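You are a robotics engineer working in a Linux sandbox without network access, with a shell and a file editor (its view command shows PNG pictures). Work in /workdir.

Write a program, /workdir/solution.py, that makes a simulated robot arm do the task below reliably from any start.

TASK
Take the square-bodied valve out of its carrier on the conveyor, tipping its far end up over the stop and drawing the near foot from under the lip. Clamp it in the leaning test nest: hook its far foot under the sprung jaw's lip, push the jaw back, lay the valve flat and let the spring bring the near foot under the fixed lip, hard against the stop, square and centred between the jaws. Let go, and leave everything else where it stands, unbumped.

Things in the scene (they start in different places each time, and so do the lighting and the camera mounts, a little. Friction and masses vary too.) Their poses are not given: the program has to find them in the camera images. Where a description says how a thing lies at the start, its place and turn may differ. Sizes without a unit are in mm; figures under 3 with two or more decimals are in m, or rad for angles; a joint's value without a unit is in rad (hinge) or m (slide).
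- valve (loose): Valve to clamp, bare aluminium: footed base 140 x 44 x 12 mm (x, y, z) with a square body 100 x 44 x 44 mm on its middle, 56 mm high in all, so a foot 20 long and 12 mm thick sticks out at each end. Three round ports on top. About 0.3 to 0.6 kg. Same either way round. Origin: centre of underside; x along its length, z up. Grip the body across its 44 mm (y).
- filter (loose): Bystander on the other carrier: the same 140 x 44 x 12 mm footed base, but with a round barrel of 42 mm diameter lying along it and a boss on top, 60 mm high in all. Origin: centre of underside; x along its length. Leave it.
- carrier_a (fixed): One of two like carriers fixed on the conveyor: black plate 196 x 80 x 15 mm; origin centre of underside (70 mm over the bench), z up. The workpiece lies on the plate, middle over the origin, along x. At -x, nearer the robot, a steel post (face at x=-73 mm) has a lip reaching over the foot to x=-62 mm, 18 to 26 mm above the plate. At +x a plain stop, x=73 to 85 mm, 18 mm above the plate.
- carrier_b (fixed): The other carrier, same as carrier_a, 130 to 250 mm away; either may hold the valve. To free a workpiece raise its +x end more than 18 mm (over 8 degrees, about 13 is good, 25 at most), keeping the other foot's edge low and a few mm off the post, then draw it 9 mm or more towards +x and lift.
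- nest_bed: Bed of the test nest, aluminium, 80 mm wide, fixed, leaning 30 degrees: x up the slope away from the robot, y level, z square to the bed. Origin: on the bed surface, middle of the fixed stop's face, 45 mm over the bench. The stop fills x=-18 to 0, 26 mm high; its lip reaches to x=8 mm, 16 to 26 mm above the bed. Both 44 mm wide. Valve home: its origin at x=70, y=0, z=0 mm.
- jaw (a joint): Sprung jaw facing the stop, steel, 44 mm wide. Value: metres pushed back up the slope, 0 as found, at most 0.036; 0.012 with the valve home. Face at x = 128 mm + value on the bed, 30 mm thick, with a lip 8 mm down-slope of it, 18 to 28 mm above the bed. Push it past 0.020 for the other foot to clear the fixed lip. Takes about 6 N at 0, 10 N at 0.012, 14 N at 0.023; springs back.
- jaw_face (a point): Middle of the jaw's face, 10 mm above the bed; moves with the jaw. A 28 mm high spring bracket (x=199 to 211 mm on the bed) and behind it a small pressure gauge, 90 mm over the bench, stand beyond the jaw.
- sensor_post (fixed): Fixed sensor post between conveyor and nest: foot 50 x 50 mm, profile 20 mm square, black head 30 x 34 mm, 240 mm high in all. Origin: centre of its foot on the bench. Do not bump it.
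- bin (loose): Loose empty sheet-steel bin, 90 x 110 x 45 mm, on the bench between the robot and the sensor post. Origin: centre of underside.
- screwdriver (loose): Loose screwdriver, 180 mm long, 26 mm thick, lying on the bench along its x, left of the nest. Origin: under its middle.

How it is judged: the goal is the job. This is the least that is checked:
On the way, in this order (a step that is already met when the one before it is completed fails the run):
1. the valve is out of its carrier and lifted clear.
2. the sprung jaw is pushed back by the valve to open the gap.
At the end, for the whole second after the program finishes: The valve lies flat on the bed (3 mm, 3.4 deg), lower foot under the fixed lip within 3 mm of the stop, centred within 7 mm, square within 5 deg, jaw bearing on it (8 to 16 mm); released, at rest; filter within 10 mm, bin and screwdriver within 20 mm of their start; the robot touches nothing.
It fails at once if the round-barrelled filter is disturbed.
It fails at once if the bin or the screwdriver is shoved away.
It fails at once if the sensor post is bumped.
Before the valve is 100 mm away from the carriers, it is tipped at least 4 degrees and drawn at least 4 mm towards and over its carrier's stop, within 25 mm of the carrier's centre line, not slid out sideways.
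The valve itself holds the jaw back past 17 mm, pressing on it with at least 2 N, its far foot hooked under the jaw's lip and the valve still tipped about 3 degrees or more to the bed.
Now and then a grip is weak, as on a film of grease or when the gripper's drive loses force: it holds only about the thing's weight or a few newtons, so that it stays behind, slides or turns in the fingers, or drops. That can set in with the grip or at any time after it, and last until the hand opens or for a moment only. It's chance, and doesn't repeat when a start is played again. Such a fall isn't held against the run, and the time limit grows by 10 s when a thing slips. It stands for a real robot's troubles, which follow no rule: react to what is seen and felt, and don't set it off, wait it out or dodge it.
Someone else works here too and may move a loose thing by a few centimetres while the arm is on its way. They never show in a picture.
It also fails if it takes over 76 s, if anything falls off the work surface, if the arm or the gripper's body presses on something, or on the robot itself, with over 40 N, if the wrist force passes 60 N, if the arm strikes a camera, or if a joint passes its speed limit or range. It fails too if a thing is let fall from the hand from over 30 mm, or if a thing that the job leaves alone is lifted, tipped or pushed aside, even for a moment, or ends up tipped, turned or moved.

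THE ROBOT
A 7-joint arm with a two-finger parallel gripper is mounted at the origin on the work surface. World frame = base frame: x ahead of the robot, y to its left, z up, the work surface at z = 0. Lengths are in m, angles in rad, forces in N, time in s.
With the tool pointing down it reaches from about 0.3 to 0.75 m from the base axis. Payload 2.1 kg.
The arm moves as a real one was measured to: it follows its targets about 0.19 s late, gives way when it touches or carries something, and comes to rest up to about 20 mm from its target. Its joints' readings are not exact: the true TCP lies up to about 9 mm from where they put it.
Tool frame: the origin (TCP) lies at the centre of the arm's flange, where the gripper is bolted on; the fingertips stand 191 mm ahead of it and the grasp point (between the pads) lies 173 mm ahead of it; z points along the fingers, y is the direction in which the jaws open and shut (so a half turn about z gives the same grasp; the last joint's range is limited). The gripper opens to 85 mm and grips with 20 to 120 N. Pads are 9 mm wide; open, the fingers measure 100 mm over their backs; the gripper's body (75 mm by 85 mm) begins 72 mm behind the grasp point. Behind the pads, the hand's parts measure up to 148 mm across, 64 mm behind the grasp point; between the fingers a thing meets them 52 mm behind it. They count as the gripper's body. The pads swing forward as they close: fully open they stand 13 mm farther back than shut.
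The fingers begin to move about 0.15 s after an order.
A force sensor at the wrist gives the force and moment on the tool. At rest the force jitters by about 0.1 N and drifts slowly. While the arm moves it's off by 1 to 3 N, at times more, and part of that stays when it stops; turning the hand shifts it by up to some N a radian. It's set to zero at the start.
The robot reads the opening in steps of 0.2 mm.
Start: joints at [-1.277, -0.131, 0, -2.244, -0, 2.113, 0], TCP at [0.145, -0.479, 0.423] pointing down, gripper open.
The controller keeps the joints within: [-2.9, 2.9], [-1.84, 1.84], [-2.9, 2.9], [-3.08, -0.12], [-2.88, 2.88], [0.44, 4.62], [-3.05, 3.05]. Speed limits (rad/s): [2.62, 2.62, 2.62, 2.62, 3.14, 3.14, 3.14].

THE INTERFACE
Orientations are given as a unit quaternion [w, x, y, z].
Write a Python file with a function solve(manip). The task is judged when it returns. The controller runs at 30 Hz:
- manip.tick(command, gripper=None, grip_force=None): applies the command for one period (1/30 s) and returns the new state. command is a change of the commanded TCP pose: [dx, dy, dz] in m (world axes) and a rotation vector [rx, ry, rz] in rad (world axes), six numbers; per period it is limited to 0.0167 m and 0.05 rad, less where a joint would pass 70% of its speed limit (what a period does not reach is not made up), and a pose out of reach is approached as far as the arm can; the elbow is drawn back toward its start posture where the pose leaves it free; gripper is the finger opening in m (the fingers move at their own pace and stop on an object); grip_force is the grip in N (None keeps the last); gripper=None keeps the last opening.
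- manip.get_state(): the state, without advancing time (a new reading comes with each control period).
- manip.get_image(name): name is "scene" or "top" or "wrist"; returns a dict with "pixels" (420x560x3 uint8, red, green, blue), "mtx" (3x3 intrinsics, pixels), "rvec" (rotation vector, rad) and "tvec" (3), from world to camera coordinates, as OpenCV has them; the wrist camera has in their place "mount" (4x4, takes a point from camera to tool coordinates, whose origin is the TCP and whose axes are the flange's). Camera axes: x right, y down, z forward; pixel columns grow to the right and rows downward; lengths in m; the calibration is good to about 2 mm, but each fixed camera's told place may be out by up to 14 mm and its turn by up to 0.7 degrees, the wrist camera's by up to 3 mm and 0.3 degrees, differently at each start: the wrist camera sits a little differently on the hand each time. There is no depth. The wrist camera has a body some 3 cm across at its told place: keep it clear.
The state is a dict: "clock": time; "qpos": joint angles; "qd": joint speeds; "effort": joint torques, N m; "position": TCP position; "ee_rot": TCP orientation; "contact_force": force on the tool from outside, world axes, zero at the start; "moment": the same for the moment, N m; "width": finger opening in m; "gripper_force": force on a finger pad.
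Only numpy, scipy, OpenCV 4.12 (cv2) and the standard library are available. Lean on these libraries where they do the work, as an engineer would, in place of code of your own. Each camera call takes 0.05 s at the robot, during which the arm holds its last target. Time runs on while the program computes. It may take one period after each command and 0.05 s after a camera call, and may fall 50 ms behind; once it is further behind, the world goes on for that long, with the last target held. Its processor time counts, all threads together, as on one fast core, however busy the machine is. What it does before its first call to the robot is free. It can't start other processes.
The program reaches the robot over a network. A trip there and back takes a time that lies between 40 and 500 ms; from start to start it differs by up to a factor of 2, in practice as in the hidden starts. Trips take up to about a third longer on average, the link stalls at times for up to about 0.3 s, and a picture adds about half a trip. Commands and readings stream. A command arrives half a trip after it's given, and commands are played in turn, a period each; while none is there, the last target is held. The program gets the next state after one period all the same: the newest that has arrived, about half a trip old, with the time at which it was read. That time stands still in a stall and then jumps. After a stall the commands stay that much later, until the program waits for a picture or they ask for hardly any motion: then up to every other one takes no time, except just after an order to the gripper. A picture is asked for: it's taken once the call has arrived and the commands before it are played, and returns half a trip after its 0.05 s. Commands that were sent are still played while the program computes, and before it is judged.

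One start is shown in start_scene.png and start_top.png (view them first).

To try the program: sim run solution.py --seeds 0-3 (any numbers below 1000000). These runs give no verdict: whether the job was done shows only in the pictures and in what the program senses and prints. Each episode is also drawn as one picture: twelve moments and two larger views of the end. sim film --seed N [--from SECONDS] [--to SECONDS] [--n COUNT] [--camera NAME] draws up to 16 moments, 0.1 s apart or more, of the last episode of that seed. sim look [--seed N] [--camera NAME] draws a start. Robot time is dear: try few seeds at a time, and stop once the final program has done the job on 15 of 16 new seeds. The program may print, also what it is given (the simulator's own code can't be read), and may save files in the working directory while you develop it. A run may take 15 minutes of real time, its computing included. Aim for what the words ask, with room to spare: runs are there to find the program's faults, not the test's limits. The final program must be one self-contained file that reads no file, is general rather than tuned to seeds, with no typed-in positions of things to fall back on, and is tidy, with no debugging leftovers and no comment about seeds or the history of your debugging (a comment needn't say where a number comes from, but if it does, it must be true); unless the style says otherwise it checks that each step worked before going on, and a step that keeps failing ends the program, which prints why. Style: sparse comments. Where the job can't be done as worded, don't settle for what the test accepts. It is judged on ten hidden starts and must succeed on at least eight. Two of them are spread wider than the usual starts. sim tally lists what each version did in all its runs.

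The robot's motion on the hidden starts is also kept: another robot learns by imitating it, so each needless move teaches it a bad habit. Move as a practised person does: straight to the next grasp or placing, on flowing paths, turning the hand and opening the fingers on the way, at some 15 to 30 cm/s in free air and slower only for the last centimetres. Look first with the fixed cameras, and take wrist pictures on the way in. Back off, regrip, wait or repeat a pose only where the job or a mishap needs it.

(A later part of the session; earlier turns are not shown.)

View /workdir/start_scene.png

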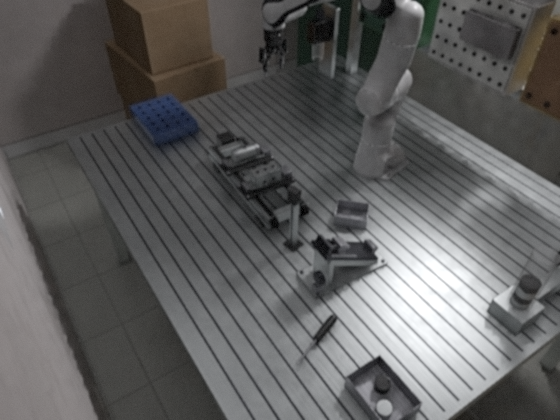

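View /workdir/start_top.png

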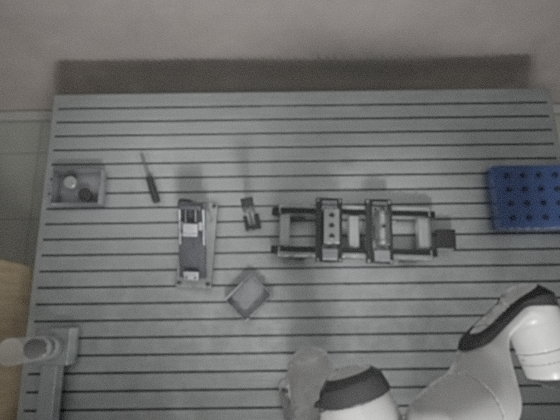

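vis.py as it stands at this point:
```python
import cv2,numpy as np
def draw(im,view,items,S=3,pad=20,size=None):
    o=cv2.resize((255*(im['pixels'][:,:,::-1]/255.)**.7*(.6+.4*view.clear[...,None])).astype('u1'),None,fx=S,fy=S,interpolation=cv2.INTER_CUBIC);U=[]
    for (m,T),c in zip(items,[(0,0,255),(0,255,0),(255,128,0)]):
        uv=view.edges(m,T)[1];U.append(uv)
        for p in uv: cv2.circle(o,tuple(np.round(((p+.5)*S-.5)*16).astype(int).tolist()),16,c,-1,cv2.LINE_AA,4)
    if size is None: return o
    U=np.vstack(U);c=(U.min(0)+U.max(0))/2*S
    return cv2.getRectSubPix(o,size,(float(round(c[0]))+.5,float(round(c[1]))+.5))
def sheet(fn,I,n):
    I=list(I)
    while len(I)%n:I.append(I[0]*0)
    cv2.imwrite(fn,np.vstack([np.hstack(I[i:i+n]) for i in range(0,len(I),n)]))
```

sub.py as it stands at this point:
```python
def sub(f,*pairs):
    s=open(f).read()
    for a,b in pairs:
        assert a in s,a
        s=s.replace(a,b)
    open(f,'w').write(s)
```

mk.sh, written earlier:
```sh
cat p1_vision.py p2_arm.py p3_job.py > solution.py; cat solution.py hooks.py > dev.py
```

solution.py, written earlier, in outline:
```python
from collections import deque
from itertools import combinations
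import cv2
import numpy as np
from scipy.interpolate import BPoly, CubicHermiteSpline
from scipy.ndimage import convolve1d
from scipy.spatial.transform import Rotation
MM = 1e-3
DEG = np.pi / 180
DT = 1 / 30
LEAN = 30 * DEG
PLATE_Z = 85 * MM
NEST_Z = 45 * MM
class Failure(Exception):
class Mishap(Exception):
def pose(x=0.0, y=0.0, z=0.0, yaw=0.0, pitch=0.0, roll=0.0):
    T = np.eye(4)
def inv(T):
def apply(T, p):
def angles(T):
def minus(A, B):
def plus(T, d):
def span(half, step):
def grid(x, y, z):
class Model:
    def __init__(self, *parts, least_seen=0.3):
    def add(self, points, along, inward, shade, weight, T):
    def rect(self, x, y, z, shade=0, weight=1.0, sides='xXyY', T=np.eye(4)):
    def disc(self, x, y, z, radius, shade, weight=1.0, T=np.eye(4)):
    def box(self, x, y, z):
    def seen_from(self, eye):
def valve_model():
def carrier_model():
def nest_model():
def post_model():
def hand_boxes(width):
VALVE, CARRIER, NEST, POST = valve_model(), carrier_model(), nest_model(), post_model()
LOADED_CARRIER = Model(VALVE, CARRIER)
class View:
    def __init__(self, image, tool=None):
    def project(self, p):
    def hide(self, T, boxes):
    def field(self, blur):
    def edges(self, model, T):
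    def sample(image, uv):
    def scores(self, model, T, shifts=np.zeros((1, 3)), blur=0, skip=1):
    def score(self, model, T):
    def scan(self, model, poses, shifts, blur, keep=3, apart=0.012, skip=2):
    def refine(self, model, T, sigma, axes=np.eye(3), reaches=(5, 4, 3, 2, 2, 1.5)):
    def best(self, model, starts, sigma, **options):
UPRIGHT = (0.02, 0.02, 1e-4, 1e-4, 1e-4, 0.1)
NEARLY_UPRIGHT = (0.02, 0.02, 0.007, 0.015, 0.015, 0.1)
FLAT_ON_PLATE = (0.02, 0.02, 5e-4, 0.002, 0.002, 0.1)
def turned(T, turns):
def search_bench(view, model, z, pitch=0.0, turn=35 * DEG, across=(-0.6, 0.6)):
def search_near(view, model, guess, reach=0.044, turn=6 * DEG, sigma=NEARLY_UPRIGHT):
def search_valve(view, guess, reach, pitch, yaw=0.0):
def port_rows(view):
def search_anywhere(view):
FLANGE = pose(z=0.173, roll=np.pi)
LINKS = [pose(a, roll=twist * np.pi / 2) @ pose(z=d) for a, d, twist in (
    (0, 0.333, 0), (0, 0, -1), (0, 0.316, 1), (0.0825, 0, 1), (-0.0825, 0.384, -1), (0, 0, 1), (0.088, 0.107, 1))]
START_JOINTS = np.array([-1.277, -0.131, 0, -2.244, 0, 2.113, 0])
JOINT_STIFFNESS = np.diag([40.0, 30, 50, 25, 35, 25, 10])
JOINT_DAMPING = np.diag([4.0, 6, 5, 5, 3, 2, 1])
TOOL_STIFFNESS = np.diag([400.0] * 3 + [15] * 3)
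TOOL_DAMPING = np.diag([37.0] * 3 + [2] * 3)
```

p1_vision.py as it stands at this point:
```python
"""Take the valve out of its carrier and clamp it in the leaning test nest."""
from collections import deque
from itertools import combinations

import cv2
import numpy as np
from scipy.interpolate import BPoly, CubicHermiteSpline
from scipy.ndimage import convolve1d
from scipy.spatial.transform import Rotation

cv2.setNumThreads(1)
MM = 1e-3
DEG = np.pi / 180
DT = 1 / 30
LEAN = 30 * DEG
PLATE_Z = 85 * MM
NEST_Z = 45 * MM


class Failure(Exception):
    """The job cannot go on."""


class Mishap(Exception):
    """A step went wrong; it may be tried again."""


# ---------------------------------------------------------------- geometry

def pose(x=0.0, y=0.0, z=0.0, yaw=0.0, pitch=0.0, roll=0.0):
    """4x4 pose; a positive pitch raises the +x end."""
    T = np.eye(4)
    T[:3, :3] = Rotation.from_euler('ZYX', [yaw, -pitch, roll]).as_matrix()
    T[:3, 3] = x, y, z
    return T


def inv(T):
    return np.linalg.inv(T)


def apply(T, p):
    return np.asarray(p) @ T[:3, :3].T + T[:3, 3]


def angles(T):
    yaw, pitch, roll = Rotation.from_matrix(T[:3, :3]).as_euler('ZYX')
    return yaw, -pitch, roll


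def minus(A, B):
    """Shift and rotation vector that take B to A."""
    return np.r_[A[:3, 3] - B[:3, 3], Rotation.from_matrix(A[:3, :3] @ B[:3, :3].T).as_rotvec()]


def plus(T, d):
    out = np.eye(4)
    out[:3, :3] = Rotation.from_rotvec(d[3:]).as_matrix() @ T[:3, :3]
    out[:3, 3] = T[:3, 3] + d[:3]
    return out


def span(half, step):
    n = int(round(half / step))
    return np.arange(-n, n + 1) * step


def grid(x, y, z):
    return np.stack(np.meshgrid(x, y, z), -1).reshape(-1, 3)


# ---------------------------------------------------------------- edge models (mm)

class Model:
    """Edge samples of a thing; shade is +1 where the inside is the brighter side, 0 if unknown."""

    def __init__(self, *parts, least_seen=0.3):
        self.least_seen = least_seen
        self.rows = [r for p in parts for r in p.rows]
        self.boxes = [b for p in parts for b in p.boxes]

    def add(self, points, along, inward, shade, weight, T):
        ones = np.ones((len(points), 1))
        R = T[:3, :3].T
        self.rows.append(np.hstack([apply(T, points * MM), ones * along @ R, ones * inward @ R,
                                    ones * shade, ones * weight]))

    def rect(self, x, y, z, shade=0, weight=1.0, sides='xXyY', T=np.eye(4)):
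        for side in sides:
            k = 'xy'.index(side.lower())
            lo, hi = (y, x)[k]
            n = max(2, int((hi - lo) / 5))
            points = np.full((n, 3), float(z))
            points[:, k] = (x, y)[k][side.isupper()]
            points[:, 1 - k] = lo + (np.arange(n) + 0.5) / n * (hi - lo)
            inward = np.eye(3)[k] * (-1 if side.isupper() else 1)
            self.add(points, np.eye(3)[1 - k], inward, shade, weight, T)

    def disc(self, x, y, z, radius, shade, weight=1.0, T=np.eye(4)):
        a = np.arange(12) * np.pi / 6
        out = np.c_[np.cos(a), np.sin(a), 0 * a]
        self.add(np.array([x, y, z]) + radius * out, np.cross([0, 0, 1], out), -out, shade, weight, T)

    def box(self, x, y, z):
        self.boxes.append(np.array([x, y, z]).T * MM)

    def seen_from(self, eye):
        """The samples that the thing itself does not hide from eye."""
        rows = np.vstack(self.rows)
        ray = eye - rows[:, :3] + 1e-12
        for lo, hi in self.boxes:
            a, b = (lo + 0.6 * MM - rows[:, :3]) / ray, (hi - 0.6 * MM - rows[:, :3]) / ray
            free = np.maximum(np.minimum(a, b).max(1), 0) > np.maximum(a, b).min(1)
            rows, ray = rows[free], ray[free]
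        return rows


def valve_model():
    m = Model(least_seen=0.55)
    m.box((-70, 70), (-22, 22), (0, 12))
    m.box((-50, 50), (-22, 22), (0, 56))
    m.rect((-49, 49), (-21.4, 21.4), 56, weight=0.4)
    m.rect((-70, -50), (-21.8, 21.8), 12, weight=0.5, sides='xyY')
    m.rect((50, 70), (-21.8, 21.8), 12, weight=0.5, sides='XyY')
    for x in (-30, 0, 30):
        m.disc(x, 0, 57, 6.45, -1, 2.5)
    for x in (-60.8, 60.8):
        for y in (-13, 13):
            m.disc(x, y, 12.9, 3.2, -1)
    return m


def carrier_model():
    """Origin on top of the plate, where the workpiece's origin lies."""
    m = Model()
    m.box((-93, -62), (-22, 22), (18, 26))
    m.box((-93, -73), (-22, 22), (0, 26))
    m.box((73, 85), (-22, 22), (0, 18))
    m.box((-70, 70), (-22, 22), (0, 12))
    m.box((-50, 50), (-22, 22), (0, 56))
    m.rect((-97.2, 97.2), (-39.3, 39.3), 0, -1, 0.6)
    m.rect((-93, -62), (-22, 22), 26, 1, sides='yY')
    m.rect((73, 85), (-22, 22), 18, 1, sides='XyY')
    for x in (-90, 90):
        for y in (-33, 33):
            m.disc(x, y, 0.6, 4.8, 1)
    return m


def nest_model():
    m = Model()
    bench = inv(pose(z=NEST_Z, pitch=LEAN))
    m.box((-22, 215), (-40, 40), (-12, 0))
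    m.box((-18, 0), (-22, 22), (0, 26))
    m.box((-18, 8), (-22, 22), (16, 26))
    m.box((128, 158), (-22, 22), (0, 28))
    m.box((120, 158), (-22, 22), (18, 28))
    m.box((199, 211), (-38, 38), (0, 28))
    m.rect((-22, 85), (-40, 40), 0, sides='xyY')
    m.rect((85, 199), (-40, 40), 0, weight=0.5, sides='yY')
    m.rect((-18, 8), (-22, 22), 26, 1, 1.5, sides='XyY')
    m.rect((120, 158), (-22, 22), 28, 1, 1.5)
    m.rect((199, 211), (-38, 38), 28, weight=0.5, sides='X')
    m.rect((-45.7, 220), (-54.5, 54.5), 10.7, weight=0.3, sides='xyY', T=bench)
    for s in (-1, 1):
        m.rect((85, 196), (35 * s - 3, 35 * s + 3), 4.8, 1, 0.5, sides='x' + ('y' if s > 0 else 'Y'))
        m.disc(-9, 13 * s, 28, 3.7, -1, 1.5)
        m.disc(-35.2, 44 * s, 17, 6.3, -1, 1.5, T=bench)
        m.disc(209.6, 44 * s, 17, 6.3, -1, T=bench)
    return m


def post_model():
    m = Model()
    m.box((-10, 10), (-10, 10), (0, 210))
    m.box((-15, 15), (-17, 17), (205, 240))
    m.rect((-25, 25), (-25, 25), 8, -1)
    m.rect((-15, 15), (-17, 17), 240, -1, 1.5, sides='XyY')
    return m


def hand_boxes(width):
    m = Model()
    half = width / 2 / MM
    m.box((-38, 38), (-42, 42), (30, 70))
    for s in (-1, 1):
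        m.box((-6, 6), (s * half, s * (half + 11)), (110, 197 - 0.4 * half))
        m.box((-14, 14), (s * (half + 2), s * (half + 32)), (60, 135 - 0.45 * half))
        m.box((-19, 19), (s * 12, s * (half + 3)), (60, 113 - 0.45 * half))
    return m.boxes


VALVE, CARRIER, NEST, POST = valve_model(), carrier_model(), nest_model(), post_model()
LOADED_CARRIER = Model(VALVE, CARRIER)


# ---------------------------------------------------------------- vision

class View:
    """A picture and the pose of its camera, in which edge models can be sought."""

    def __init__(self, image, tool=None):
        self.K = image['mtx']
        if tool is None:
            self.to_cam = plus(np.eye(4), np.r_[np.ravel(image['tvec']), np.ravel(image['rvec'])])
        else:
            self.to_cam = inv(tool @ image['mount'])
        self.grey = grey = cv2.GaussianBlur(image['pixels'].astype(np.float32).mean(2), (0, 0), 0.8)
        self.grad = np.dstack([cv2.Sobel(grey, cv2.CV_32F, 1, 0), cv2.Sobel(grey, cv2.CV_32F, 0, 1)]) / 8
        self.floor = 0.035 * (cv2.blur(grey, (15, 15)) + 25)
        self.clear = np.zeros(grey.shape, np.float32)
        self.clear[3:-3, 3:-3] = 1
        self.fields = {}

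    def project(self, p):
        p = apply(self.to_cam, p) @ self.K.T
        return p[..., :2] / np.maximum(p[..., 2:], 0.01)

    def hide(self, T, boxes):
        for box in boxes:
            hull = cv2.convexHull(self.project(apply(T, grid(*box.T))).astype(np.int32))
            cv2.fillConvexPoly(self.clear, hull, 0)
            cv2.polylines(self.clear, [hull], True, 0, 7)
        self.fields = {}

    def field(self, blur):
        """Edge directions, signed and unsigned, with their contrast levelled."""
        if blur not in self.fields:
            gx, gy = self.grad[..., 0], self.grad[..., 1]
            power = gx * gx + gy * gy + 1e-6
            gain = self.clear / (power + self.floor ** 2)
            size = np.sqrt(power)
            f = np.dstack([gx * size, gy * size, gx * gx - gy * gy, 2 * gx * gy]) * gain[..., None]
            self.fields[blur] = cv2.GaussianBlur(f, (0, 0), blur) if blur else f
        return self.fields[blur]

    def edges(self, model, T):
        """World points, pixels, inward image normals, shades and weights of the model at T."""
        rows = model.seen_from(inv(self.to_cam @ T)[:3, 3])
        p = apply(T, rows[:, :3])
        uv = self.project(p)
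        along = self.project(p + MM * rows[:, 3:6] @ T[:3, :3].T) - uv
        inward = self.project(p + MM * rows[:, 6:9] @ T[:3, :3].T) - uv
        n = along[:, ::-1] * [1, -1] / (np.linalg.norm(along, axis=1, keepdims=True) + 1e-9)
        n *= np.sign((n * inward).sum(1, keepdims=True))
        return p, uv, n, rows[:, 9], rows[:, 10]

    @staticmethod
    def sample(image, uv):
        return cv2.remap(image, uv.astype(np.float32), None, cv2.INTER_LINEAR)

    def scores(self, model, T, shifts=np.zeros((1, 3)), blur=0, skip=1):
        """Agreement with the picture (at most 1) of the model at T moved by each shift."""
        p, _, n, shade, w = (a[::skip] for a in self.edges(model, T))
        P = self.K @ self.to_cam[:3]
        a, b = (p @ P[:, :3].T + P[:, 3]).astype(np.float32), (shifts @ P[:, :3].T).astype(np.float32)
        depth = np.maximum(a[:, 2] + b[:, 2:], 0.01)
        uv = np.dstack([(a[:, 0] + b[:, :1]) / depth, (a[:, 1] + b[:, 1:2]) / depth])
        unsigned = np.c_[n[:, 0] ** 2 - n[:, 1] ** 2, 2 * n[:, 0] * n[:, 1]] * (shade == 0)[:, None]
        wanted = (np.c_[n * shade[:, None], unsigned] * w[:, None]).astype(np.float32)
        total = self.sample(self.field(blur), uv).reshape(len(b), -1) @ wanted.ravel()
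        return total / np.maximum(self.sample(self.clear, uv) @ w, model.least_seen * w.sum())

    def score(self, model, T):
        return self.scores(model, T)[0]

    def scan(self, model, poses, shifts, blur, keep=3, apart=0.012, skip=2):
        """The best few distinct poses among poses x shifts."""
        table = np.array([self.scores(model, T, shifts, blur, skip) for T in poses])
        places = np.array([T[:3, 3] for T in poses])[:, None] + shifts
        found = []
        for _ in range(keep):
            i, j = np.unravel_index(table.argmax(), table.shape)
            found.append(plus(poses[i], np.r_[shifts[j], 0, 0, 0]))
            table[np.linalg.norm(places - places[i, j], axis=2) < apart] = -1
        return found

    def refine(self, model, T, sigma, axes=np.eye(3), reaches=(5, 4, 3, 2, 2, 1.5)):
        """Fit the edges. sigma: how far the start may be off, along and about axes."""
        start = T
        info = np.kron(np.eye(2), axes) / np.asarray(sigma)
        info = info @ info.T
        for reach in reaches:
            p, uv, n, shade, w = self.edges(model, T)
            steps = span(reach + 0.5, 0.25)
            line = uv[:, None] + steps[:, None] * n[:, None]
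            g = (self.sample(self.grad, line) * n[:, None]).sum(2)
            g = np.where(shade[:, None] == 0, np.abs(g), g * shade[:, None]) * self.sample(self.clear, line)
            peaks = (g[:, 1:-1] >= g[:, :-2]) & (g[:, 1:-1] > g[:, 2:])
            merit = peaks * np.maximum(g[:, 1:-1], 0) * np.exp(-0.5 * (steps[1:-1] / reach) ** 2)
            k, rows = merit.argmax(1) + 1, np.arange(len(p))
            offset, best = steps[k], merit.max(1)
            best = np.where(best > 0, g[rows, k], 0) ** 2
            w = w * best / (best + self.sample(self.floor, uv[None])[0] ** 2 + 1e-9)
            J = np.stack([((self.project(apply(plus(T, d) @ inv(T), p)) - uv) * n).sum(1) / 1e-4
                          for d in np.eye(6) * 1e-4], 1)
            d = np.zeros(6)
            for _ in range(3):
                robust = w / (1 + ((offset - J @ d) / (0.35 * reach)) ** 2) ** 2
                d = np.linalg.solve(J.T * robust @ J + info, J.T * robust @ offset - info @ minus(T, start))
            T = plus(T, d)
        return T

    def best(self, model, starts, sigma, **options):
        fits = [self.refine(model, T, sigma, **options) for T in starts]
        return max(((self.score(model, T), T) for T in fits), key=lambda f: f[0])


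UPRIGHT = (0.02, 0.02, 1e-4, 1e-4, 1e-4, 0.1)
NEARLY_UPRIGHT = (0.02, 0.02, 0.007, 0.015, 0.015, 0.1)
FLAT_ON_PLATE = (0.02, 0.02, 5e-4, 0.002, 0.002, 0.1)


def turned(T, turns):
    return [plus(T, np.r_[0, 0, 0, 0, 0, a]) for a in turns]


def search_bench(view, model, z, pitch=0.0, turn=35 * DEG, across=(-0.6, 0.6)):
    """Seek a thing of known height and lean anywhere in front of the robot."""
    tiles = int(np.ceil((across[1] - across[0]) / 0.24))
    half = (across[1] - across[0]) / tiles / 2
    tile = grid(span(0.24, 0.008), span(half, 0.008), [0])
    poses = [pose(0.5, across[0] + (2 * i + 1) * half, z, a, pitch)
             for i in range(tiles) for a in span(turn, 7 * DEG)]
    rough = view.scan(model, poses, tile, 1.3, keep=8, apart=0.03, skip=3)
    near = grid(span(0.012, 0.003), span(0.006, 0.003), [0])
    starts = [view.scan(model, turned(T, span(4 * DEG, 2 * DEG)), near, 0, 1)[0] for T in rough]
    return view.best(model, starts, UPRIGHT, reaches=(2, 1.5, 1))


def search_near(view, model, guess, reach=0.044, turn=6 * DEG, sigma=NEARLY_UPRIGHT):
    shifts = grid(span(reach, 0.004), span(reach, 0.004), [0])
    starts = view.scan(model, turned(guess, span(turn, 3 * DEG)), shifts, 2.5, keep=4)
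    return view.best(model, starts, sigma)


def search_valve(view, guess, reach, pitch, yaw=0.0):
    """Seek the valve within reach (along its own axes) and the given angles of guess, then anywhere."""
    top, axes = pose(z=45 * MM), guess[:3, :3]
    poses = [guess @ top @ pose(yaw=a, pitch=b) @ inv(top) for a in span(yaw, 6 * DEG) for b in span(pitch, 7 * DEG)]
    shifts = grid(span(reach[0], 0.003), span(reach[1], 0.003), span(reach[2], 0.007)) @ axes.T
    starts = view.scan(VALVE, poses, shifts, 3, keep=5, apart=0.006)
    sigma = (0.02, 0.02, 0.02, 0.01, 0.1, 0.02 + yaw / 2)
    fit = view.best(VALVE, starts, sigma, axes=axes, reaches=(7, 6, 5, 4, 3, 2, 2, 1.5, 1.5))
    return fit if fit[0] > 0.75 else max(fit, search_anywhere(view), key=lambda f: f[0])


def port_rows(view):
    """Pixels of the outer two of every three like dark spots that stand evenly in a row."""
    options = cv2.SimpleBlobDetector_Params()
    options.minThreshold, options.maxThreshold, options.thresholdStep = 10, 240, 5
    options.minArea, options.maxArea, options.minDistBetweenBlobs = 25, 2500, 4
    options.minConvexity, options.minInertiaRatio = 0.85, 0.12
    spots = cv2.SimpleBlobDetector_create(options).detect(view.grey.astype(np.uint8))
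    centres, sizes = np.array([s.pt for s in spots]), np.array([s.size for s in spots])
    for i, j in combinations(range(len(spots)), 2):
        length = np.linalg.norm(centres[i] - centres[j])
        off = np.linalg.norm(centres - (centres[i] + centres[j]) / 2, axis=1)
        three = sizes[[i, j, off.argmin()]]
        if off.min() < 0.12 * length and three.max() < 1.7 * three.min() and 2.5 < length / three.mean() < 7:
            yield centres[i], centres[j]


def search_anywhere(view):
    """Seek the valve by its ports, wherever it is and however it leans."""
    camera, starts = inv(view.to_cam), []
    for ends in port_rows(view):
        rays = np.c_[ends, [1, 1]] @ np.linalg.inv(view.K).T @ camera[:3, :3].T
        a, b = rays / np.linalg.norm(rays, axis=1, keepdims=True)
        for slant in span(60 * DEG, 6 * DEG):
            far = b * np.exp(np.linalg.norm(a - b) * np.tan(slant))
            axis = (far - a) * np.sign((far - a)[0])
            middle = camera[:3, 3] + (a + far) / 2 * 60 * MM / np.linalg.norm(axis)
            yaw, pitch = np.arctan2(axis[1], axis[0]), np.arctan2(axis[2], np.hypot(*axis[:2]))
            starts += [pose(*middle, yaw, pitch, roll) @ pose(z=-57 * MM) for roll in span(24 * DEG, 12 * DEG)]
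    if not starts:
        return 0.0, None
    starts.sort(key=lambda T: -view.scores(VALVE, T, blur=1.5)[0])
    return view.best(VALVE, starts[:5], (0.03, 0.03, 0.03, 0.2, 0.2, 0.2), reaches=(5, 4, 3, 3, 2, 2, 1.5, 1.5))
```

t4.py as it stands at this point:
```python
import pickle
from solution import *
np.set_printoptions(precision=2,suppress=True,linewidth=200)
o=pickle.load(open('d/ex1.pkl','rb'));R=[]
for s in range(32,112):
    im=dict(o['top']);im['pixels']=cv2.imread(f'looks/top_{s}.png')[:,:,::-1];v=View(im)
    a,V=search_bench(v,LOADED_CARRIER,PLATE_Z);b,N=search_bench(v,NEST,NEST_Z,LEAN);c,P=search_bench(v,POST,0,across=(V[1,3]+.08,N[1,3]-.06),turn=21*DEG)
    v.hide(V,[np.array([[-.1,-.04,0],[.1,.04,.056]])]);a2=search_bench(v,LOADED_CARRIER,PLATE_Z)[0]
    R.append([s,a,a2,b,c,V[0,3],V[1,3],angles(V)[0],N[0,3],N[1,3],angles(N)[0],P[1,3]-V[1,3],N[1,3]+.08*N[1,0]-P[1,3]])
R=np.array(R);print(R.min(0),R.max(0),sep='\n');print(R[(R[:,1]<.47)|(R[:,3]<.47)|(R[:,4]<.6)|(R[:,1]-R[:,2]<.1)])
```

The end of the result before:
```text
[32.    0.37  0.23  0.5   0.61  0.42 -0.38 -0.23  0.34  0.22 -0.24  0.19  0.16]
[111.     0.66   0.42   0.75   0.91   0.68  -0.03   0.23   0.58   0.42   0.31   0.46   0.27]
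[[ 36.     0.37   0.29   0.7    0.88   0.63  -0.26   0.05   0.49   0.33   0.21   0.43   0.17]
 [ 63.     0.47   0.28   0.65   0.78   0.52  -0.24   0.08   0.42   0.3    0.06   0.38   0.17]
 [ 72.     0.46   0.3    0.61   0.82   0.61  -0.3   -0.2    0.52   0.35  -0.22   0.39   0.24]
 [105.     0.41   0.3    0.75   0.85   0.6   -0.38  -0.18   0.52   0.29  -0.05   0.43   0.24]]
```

```bash
cd /workdir; cat > t5.py <<'E'
import pickle
from solution import *
import solution
from vis import *
np.set_printoptions(precision=2,suppress=True,linewidth=200)
o=pickle.load(open('d/ex1.pkl','rb'));R=[];I=[]
PORTS=Model()
for x in(-30,0,30):PORTS.disc(x,0,57,6.45,-1,4)
M=Model(VALVE,CARRIER,PORTS)
for s in range(2,112):
    im=dict(o['top']);im['pixels']=cv2.imread(f'looks/top_{s}.png')[:,:,::-1];v=View(im)
    a,V=search_bench(v,M,PLATE_Z);p=v.score(PORTS,V)
    if s in(36,63,72,105): I.append(draw(im,v,[(M,V)],S=4,size=(480,400)))
    v.hide(V,[np.array([[-.1,-.04,0],[.1,.04,.056]])]);a2,F=search_bench(v,M,PLATE_Z)
    R.append([s,a,a2,p,v.score(PORTS,F)])
R=np.array(R);print(R.min(0),R.max(0),sep='\n');print(R[np.argsort(R[:,1]-R[:,2])[:5]]);sheet('d/a.png',I,4)
E
python3 t5.py
```

View /workdir/d/a.png

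```text
[2.   0.44 0.33 0.68 0.49]
[111.     0.75   0.54   0.94   0.8 ]
[[51.    0.47  0.5   0.77  0.73]
 [69.    0.44  0.41  0.69  0.51]
 [43.    0.49  0.45  0.77  0.72]
 [16.    0.46  0.42  0.69  0.59]
 [98.    0.49  0.4   0.79  0.64]]
```

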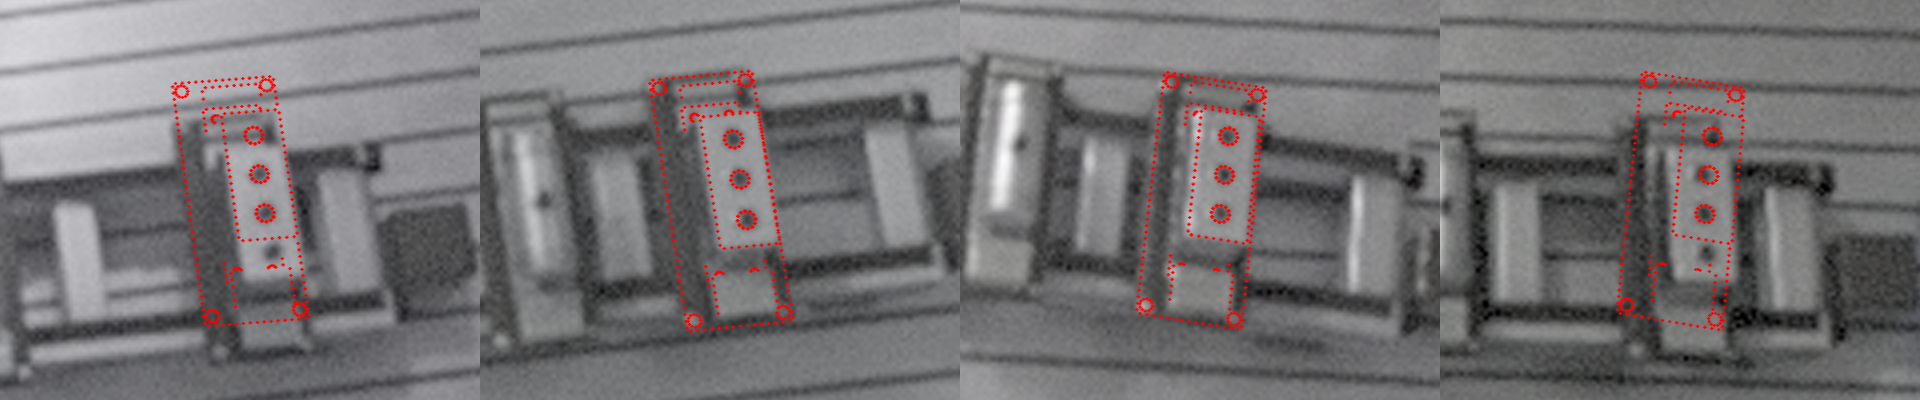

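```bash
cd /workdir; python3 - <<'E'
from sub import sub
sub('p1_vision.py',("near = grid(span(0.012, 0.003), span(0.006, 0.003), [0])","near = grid(span(0.039, 0.003), span(0.009, 0.003), [0])"),("near, 0, 1)[0]","near, 0, keep=1, skip=1)[0]"),("keep=8, apart=0.03, skip=3","keep=8, apart=0.04, skip=3"))
E
sh mk.sh; sed -i 's/range(32,112)/range(2,112)/' t4.py; time python3 t4.py
```

```text
[ 2.    0.46  0.23  0.49  0.57  0.41 -0.38 -0.24  0.34  0.22 -0.25  0.19  0.16]
[111.     0.66   0.42   0.75   0.91   0.68  -0.03   0.23   0.58   0.42   0.31   0.46   0.27]
[[63.    0.47  0.31  0.65  0.78  0.52 -0.24  0.08  0.42  0.3   0.06  0.38  0.17]
 [72.    0.46  0.29  0.61  0.82  0.61 -0.3  -0.2   0.52  0.35 -0.22  0.39  0.24]
 [84.    0.53  0.3   0.68  0.57  0.55 -0.25  0.06  0.5   0.31  0.14  0.37  0.21]]

real	2m15.928s
user	7m50.154s
sys	0m1.314s
```

```bash
cd /workdir; awk 'length>120{print FILENAME": "FNR": "length}' solution.py; python3 -m pyflakes solution.py 2>&1 | head; sed -n '/^# -* the job/,$p' solution.py
```

```text
solution.py: 812: 121
solution.py: 814: 123
solution.py: 862: 123
solution.py: 882: 126
# ---------------------------------------------------------------- the job

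OPEN = 0.085
ATTEMPTS = 4
HOME = pose(70 * MM)
NEAR_EDGE, MIDDLE, FAR_EDGE = pose(-70 * MM), pose(), pose(70 * MM)
ON_PLATE = (CORRECT, IGNORE, IGNORE, IGNORE, CORRECT, CORRECT)
ON_BED = (CORRECT, CORRECT, YIELD, IGNORE, CORRECT, CORRECT)
PRESSED_ON_BED = (CORRECT, CORRECT, IGNORE, IGNORE, CORRECT, CORRECT)
FLAT_ON_BED = (IGNORE, CORRECT, YIELD, IGNORE, IGNORE, CORRECT)


def raised(T, height):
    return pose(z=height) @ T


def place_in(frame, T):
    """Position (mm) and yaw, pitch, roll (degrees) of T in frame."""
    T = inv(frame) @ T
    return T[:3, 3] / MM, np.array(angles(T)) / DEG


def grip_on(valve):
    """The hand leans a little away from the robot, which spares the wrist in the nest."""
    lean = np.interp(np.linalg.norm(valve[:2, 3]), [0.64, 0.72], [-8 * DEG, 0])
    lean -= np.clip(angles(valve)[1] - LEAN, 0, 12 * DEG)
    return valve @ pose(z=31 * MM, pitch=lean)


class Job:
    def __init__(self, manip):
        self.arm = Arm(manip)
        self.carrier = self.nest = self.post = self.valve = None
        self.held = None

    def run(self):
        self.survey()
        self.look_at_carrier()
        for attempt in range(ATTEMPTS):
            try:
                if attempt:
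                    self.recover()
                    if self.is_home():
                        self.withdraw()
                        return
                self.grasp()
                if not self.in_nest():
                    self.carry_to_nest()
                    self.look_at_nest()
                self.hook()
                self.push_jaw()
                self.lay_flat()
                self.let_go()
                self.withdraw()
                return
            except Mishap as mishap:
                print(f'Mishap at {self.arm.state["clock"]:.1f} s: {mishap}.')
                reason = mishap
        raise Failure(f'{ATTEMPTS} tries went wrong; in the last, {reason}')

    # Where things are

    def survey(self):
        for _ in range(3):
            view = self.arm.picture('top')
            valve_score, self.carrier = search_bench(view, LOADED_CARRIER, PLATE_Z)
            nest_score, self.nest = search_bench(view, NEST, NEST_Z, LEAN)
            low, high = sorted((self.carrier[1, 3], self.nest[1, 3]))
            if min(valve_score, nest_score) > 0.33 and high - low > 0.2:
                post_score, self.post = search_bench(view, POST, 0, turn=21 * DEG, across=(low + 0.08, high - 0.06))
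                if post_score > 0.4:
                    return
        raise Failure('the top camera does not show the valve, the nest and the sensor post')

    def look_at_carrier(self):
        arm, guess = self.arm, self.carrier
        for height in (0.085, 0.12):
            path = Path(arm)
            self.swing(path, raised(grip_on(guess @ pose(0.008)), height), (0.3, 0.2), 0.01, 0.04)
            arm.run(path, lambda row: arm.learn_sensor(), gripper=OPEN)
            view = arm.picture('wrist')
            carrier_score, carrier = search_near(view, CARRIER, guess)
            valve_score, self.valve = search_near(view, VALVE, carrier, 0.032, 12 * DEG, FLAT_ON_PLATE)
            if carrier_score > 0.4 and valve_score > 0.55:
                # The top camera's error is much the same for everything it saw.
                error = pose(*(carrier - guess)[:2, 3])
                self.carrier, self.nest, self.post = carrier, error @ self.nest, error @ self.post
                return
        raise Failure('the wrist camera does not show the valve in its carrier')

    def look_in_hand(self):
        """Returns the picture if it shows the valve."""
        view = self.arm.picture('wrist')
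        hand = self.arm.hand()
        score, valve = search_valve(view, hand @ self.held, (0.012, 0.006, 0.007), 7 * DEG)
        if score < 0.7:
            score, valve = search_valve(view, hand @ self.held, (0.048, 0.006, 0.028), 42 * DEG)
        if score < 0.6:
            return None
        self.valve, self.held = valve, inv(hand) @ valve
        return view

    def refit_nest(self, view, reach):
        view.hide(self.valve, VALVE.boxes)
        score, nest = search_near(view, NEST, self.nest, reach)
        if score > 0.45:
            self.nest = nest
        return score > 0.45

    def look_at_nest(self):
        arm = self.arm
        for place, reach in ((None, 0.04), ((190, 0, 70), 0.052), ((190, 40, 70), 0.052)):
            if place:
                path = Path(arm)
                self.lead(path, self.nest, FAR_EDGE, place, -4, 0.5)
                arm.run(path, self.watch_grip)
            view = self.look_in_hand()
            self.watch_grip()
            if view and self.refit_nest(view, reach):
                arm.zero_force()
                return
        raise Failure('the wrist camera does not show the held valve and the nest')

    def in_nest(self):
        (x, y, z), (yaw, _, _) = place_in(self.nest, self.valve @ FAR_EDGE)
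        return 70 < x < 170 and abs(y) < 20 and z < 10 and abs(yaw) < 15

    def under_carrier_lip(self):
        (x, y, z), _ = place_in(self.carrier, self.valve @ NEAR_EDGE)
        return -80 < x < -56 and abs(y) < 45 and abs(z) < 12

    def is_home(self):
        place, turn = place_in(self.nest @ HOME, self.valve)
        return np.all(np.abs(place) < [2.5, 5, 7]) and np.all(np.abs(turn) < 3)

    # Motions

    def post_gap(self, points):
        """Level distance from the sensor post to the length of a valve held at points."""
        return np.linalg.norm(np.maximum(np.abs(points[..., :2] - self.post[:2, 3]) - [0.06, 0], 0), axis=-1)

    def safe_height(self, points):
        return np.interp(self.post_gap(points), [0.07, 0.1, 0.12, 0.125], [0.315, 0.21, 0.19, 0])

    def clear_of_post(self, T):
        return raised(T, max(0, self.safe_height(T[:3, 3]) + 0.005 - T[2, 3]))

    def check_room(self, hand):
        x, y, _ = apply(inv(pose(*hand[:3, 3], angles(hand)[0])), self.post[:3, 3])
        if np.hypot(x / (0.1 if x > 0 else 0.135), y / 0.105) < 1:
            raise Failure('the valve lies too near the sensor post to be gripped')

    def swing(self, path, goal, ease, rise, fall):
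        """Take the hand to goal on the lowest arc that clears the sensor post."""
        a, b = path.end[:3, 3], goal[:3, 3]
        across = (b - a) * [1, 1, 0]
        for extra in np.arange(0, 0.25, 0.01):
            via = [a + 0.15 * across + [0, 0, rise + extra], b - 0.2 * across + [0, 0, fall + 0.7 * extra]]
            line = bezier([a, *via, b], np.linspace(0, 1, 50))
            low, gap = line[:, 2] < self.safe_height(line), self.post_gap(line)
            unavoidable = min(gap[0] if low[0] else 1, gap[-1] if low[-1] else 1)
            if not np.any(low & (gap < unavoidable - 0.01)):
                break
        length = np.linalg.norm(np.diff(line, axis=0), axis=1).sum()
        turn = np.linalg.norm(minus(goal, path.end)[3:])
        path.to(goal, max(length / 0.22, turn / 0.6, 0.5), ease=ease, via=via)

    def lead(self, path, frame, edge, place, tilt, duration, force=(0, 0, 0), **options):
        """Bring an edge of the held valve to place (mm in frame), its far end up by tilt degrees."""
        point = self.held @ edge
        goal = frame @ pose(*np.array(place) * MM, pitch=tilt * DEG) @ inv(point)
        path.to(goal, duration, point[:3, 3], frame[:3, :3] @ force, **options)

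    def holding(self):
        return 0.037 < self.arm.state['width'] < 0.048

    def watch_grip(self, row=None):
        if not self.holding():
            raise Mishap('the valve has slipped out of the fingers')
        self.valve = self.arm.hand() @ self.held
        if np.linalg.norm(self.arm.force()) > 33:
            raise Mishap('the valve is jammed')

    # Steps

    def grasp(self):
        arm, grip = self.arm, grip_on(self.valve)
        self.check_room(grip)
        arm.zero_force()
        path = Path(arm)
        height = (inv(grip) @ path.end)[2, 3]
        if height > 0.05:
            turn = np.linalg.norm(minus(grip, path.end)[3:])
            path.to(grip @ pose(z=0.04), max(0.35, turn / 0.6, (height - 0.04) / 0.18), ease=(0.8, 1))
        path.to(grip, 0.55, ease=(1.3, 0.3))

        def watch(row):
            if np.linalg.norm(arm.force()) > 15 and arm.state['width'] > 0.08:
                raise Mishap('the fingers met something on the way to the valve')
        arm.run(path, watch, gripper=0.0, gripper_at=-7)
        arm.hold(lambda: arm.state['width'] < 0.0445, 2.0)
        self.held = inv(arm.hand()) @ self.valve
        self.held[1, 3] = 0
        if not self.holding():
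            raise Mishap('the fingers did not close on the valve')

    def carry_to_nest(self):
        arm = self.arm
        path = Path(arm)
        if self.under_carrier_lip():
            (x, y, _), (yaw, tilt, _) = place_in(self.carrier, arm.hand() @ self.held @ NEAR_EDGE)
            track = self.carrier @ NEAR_EDGE @ pose(y=np.clip(y, -12, 12) * MM, yaw=np.clip(yaw, -4, 4) * DEG) @ FAR_EDGE
            arm.axes = track[:3, :3]
            self.lead(path, track, NEAR_EDGE, (max(x, -69.5), 0, 0), max(tilt, 3), 0.25, (0, 0, 6), carry=1, mode=ON_PLATE)
            self.lead(path, track, NEAR_EDGE, (max(x, -67), 0, 0), 13, 0.55, (-2, 0, 6), mode=ON_PLATE)
            self.lead(path, track, NEAR_EDGE, (-52, 0, 0), 14, 0.45, (-2.5, 0, 5), mode=ON_PLATE)
            drawn = len(path.rows)
            self.lead(path, track, NEAR_EDGE, (-45, 0, 35), 14, 0.45, ease=(0.5, 1.5))
        else:
            drawn = 0
            path.to(raised(path.end, 0.01), 0.25, carry=1)
            above = self.clear_of_post(raised(path.end, 0.06))
            path.to(above, 0.2 + (above - path.end)[2, 3] / 0.2, ease=(0.5, 1))
        clear = len(path.rows)
        lookout = self.nest @ pose(0.160, -0.005, 0.058, pitch=-10 * DEG) @ inv(self.held @ FAR_EDGE)
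        self.swing(path, lookout, (0.6, 0.2), 0.08, 0.02)

        def watch(row):
            self.watch_grip()
            if 0 < row < drawn and arm.error[2] > 3 * MM:
                raise Mishap('the valve has turned in the fingers')
            if drawn < row and np.linalg.norm(arm.force()) > 14:
                raise Mishap('the valve has caught on something')
            if row > clear:
                arm.learn_sensor()
        arm.run(path, watch)

    def far_edge(self):
        return place_in(self.nest, self.arm.hand() @ self.held @ FAR_EDGE)[0]

    def thrust(self):
        return -self.arm.force() @ self.nest[:3, 0]

    def watch_in_nest(self, row=None):
        self.watch_grip()
        arm = self.arm
        ahead = arm.row[MODE][0] == CORRECT and arm.error[0] < -9 * MM
        if ahead or arm.give @ self.nest[:3, 2] < -10 * MM:
            raise Mishap('the valve has slid in the fingers')
        if abs(arm.error[4]) > 5 * DEG:
            raise Mishap('the valve will not turn as the hand does')

    def hook(self):
        """Set the far foot's edge on the bed and slide it under the lip until the jaw gives."""
        arm, nest = self.arm, self.nest
        arm.axes = nest[:3, :3]
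        (x, _, z), (_, tilt, _) = place_in(nest, arm.hand() @ self.held @ FAR_EDGE)
        if tilt > -6 and x > 136 and z < 6:
            return
        path = Path(arm)
        if z > 36:
            self.lead(path, nest, FAR_EDGE, (108, 0, 36), -20, 0.55, ease=(0.8, 0.8), via=[apply(nest, [0.115, 0, 0.055])])
            self.lead(path, nest, FAR_EDGE, (108, 0, 6), -20, 0.5, ease=(1.4, 0.6))
        elif x < 112:
            self.lead(path, nest, FAR_EDGE, (108, 0, 6), min(tilt, -20), 0.6, carry=1)
        if z > 36 or x < 112:
            self.lead(path, nest, FAR_EDGE, (112, 0, 1), -20, 0.4, (-1, 0, 4), mode=ON_BED)
        self.lead(path, nest, FAR_EDGE, (122, 0, 1), -18, 0.4, (-3, 0, 4), carry=1, mode=ON_BED)
        self.lead(path, nest, FAR_EDGE, (130, 0, 1), -17, 0.35, (-12, 0, 5), mode=ON_BED)
        arm.run(path, self.watch_in_nest)
        if not arm.hold(lambda: self.thrust() > 8.5 or self.far_edge()[0] > 137, 1.5) or self.thrust() < 8.5:
            raise Mishap('the far foot does not bear on the jaw')
        if self.far_edge()[2] > 12:
            raise Mishap('the far foot is not under the lip')

    def push_jaw(self):
        arm = self.arm
        self.touch_bed()
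        flat = place_in(self.nest, arm.hand() @ self.held)[1][1] > -6
        goal = 148 if flat else 155
        path = Path(arm)
        self.lead(path, self.nest, FAR_EDGE, (goal, 0, 0), 0 if flat else -14, 0.8, (-21, 0, 7), carry=1, mode=PRESSED_ON_BED)
        arm.run(path, self.watch_in_nest)
        arm.hold(lambda: self.far_edge()[0] > goal - 4 or self.thrust() > 29, 2.0)
        if self.thrust() < 13.5:
            raise Mishap('the valve is not holding the jaw back')
        if self.far_edge()[0] < goal - 7:
            raise Mishap('the jaw has not gone back')

    def touch_bed(self):
        """The far foot's edge is on the bed: take the bed's height from it."""
        self.arm.accept_give()
        self.nest = self.nest @ pose(z=self.far_edge()[2] * MM)

    def lay_flat(self):
        arm = self.arm
        self.touch_bed()
        nest, path = self.nest, Path(arm)
        (x, _, _), (_, tilt, _) = place_in(nest, path.end @ self.held @ FAR_EDGE)
        if tilt < -6:
            x = 158
            self.lead(path, nest, FAR_EDGE, (x, 0, 0), 0, 0.85, (-19.5, 0, 5), mode=PRESSED_ON_BED)
        self.lead(path, nest, MIDDLE, (x - 72, 0, 0), 0.5, 0.25, (-12, 0, 4), mode=FLAT_ON_BED)
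        self.lead(path, nest, MIDDLE, (70, 0, 0), 0.5, 0.55, (-6, 0, 4), mode=FLAT_ON_BED)
        self.lead(path, nest, MIDDLE, (70, 0, 0), 0, 0.25, (0, 0, 1), carry=0, mode=FLAT_ON_BED)
        arm.run(path, self.watch_in_nest)

        def seated():
            (x, _, z), _ = place_in(nest @ HOME, arm.hand() @ self.held)
            return abs(x) < 7 and abs(z) < 6
        if not arm.hold(seated, 1.2):
            raise Mishap('the near foot has not gone under the lip')

    def let_go(self):
        arm = self.arm
        arm.accept_give()
        arm.trim[:] = 0
        if not arm.hold(lambda: arm.state['width'] > 0.05, 2.0, gripper=OPEN):
            raise Failure('the fingers do not open')
        self.held = None

    def withdraw(self):
        arm = self.arm
        path = Path(arm)
        path.to(path.end @ pose(z=0.07), 0.55, ease=(0.6, 0.6))
        arm.run(path)
        view = arm.picture('wrist')
        score, self.valve = search_valve(view, self.nest @ HOME, (0.009, 0.009, 0.007), 0)
        if score > 0.6:
            self.refit_nest(view, 0.012)
        if score < 0.6 or not self.is_home():
            raise Mishap('the valve is not home')

    # Mishaps

    def recover(self):
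        """Ends with the open hand over the valve, which is at rest and freshly seen."""
        arm = self.arm
        if self.held is not None:
            arm.settle()
        laid = self.held is not None and self.holding() and self.put_down()
        self.let_go()
        arm.hold(lambda: arm.state['width'] > 0.075, 1.0)
        low = arm.row[2] < 0.2 and (inv(grip_on(self.valve)) @ arm.hand())[2, 3] < 0.05
        path = Path(arm)
        path.to(path.end @ pose(z=0.015 if laid else 0.06 * low), 0.35, carry=0)
        arm.run(path)
        if not self.look_again():
            self.look_around()
        (x, y, z), turn = place_in(grip_on(self.valve), arm.hand())
        if abs(x) > 45 or abs(y) > 12 or z > 110 or max(abs(turn[[0, 2]])) > 10:
            above = grip_on(self.valve) @ pose(z=0.085)
            self.check_room(above)
            path = Path(arm)
            self.swing(path, self.clear_of_post(above), (0.3, 0.3), 0.02, 0.03)
            arm.run(path)
            if not self.look_again():
                raise Mishap('the valve is not where it seemed to be')

    def put_down(self):
        """If the valve is still between the fingers, lower it until it rests on the carrier or in the nest."""
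        arm = self.arm
        seen = self.look_in_hand()
        if not seen or abs(inv(self.held)[0, 3]) > 0.05 or inv(self.held)[2, 3] > 0.075:
            return False
        path = Path(arm)
        resting = dict(force=(0, 0, 1), carry=0, mode=(IGNORE,) * 6)
        (x, y, z), (_, tilt, _) = place_in(self.nest, self.valve @ FAR_EDGE)
        if abs(y) < 60 and 40 < x < 220:
            if z > 15:
                self.lead(path, self.nest, FAR_EDGE, (108, 0, max(z, 36) if x > 114 else z), -18, 0.5)
                self.lead(path, self.nest, FAR_EDGE, (108, 0, 2), -18, 0.6)
                x, y, tilt = 108, 0, -18
            if tilt > -7 and x > 136:
                self.lead(path, self.nest, FAR_EDGE, (140, y, 0), 0, 0.7, **resting)
            else:
                x = min(x, 123)
                self.lead(path, self.nest, FAR_EDGE, (x, y, 0), -np.arctan2(26, x - 8) / DEG, 0.7, **resting)
        else:
            (x, y, z), _ = place_in(self.carrier, self.valve @ NEAR_EDGE)
            if abs(y) > 60 or abs(x + 60) > 60:
                raise Failure('the valve is stuck where it cannot be put down')
            x = np.clip(x, -70, -50) if z < 10 else -52
            self.lead(path, self.carrier, NEAR_EDGE, (x, np.clip(y, -15, 15), 0), 0 if x < -67 else 8,
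                      0.5 + z / 150, **resting)
        arm.run(path)
        self.valve = path.end @ self.held
        return True

    def look_again(self):
        view = self.arm.picture('wrist')
        score, valve = search_valve(view, self.valve, (0.018, 0.009, 0.014), 14 * DEG, 6 * DEG)
        if score < 0.6:
            return False
        self.valve = valve
        if self.in_nest():
            self.refit_nest(view, 0.012)
        return True

    def look_around(self):
        lost_at = self.valve[:2, 3]
        for offset in ((0, 0.02), (-0.13, 0), (0.1, 0.08), (0, -0.12)):
            spot = lost_at + offset
            spot *= np.clip(np.linalg.norm(spot), 0.35, 0.64) / np.linalg.norm(spot)
            path = Path(self.arm)
            self.swing(path, pose(*spot, 0.32), (0.3, 0.3), 0.03, 0)
            self.arm.run(path)
            if self.look_again():
                return
        raise Failure('the valve was lost and is not to be seen with its ports upwards')


def solve(manip):
    try:
        Job(manip).run()
        print('The valve is clamped in the nest.')
    except Failure as failure:
        print(f'Stopped: {failure}.')
```

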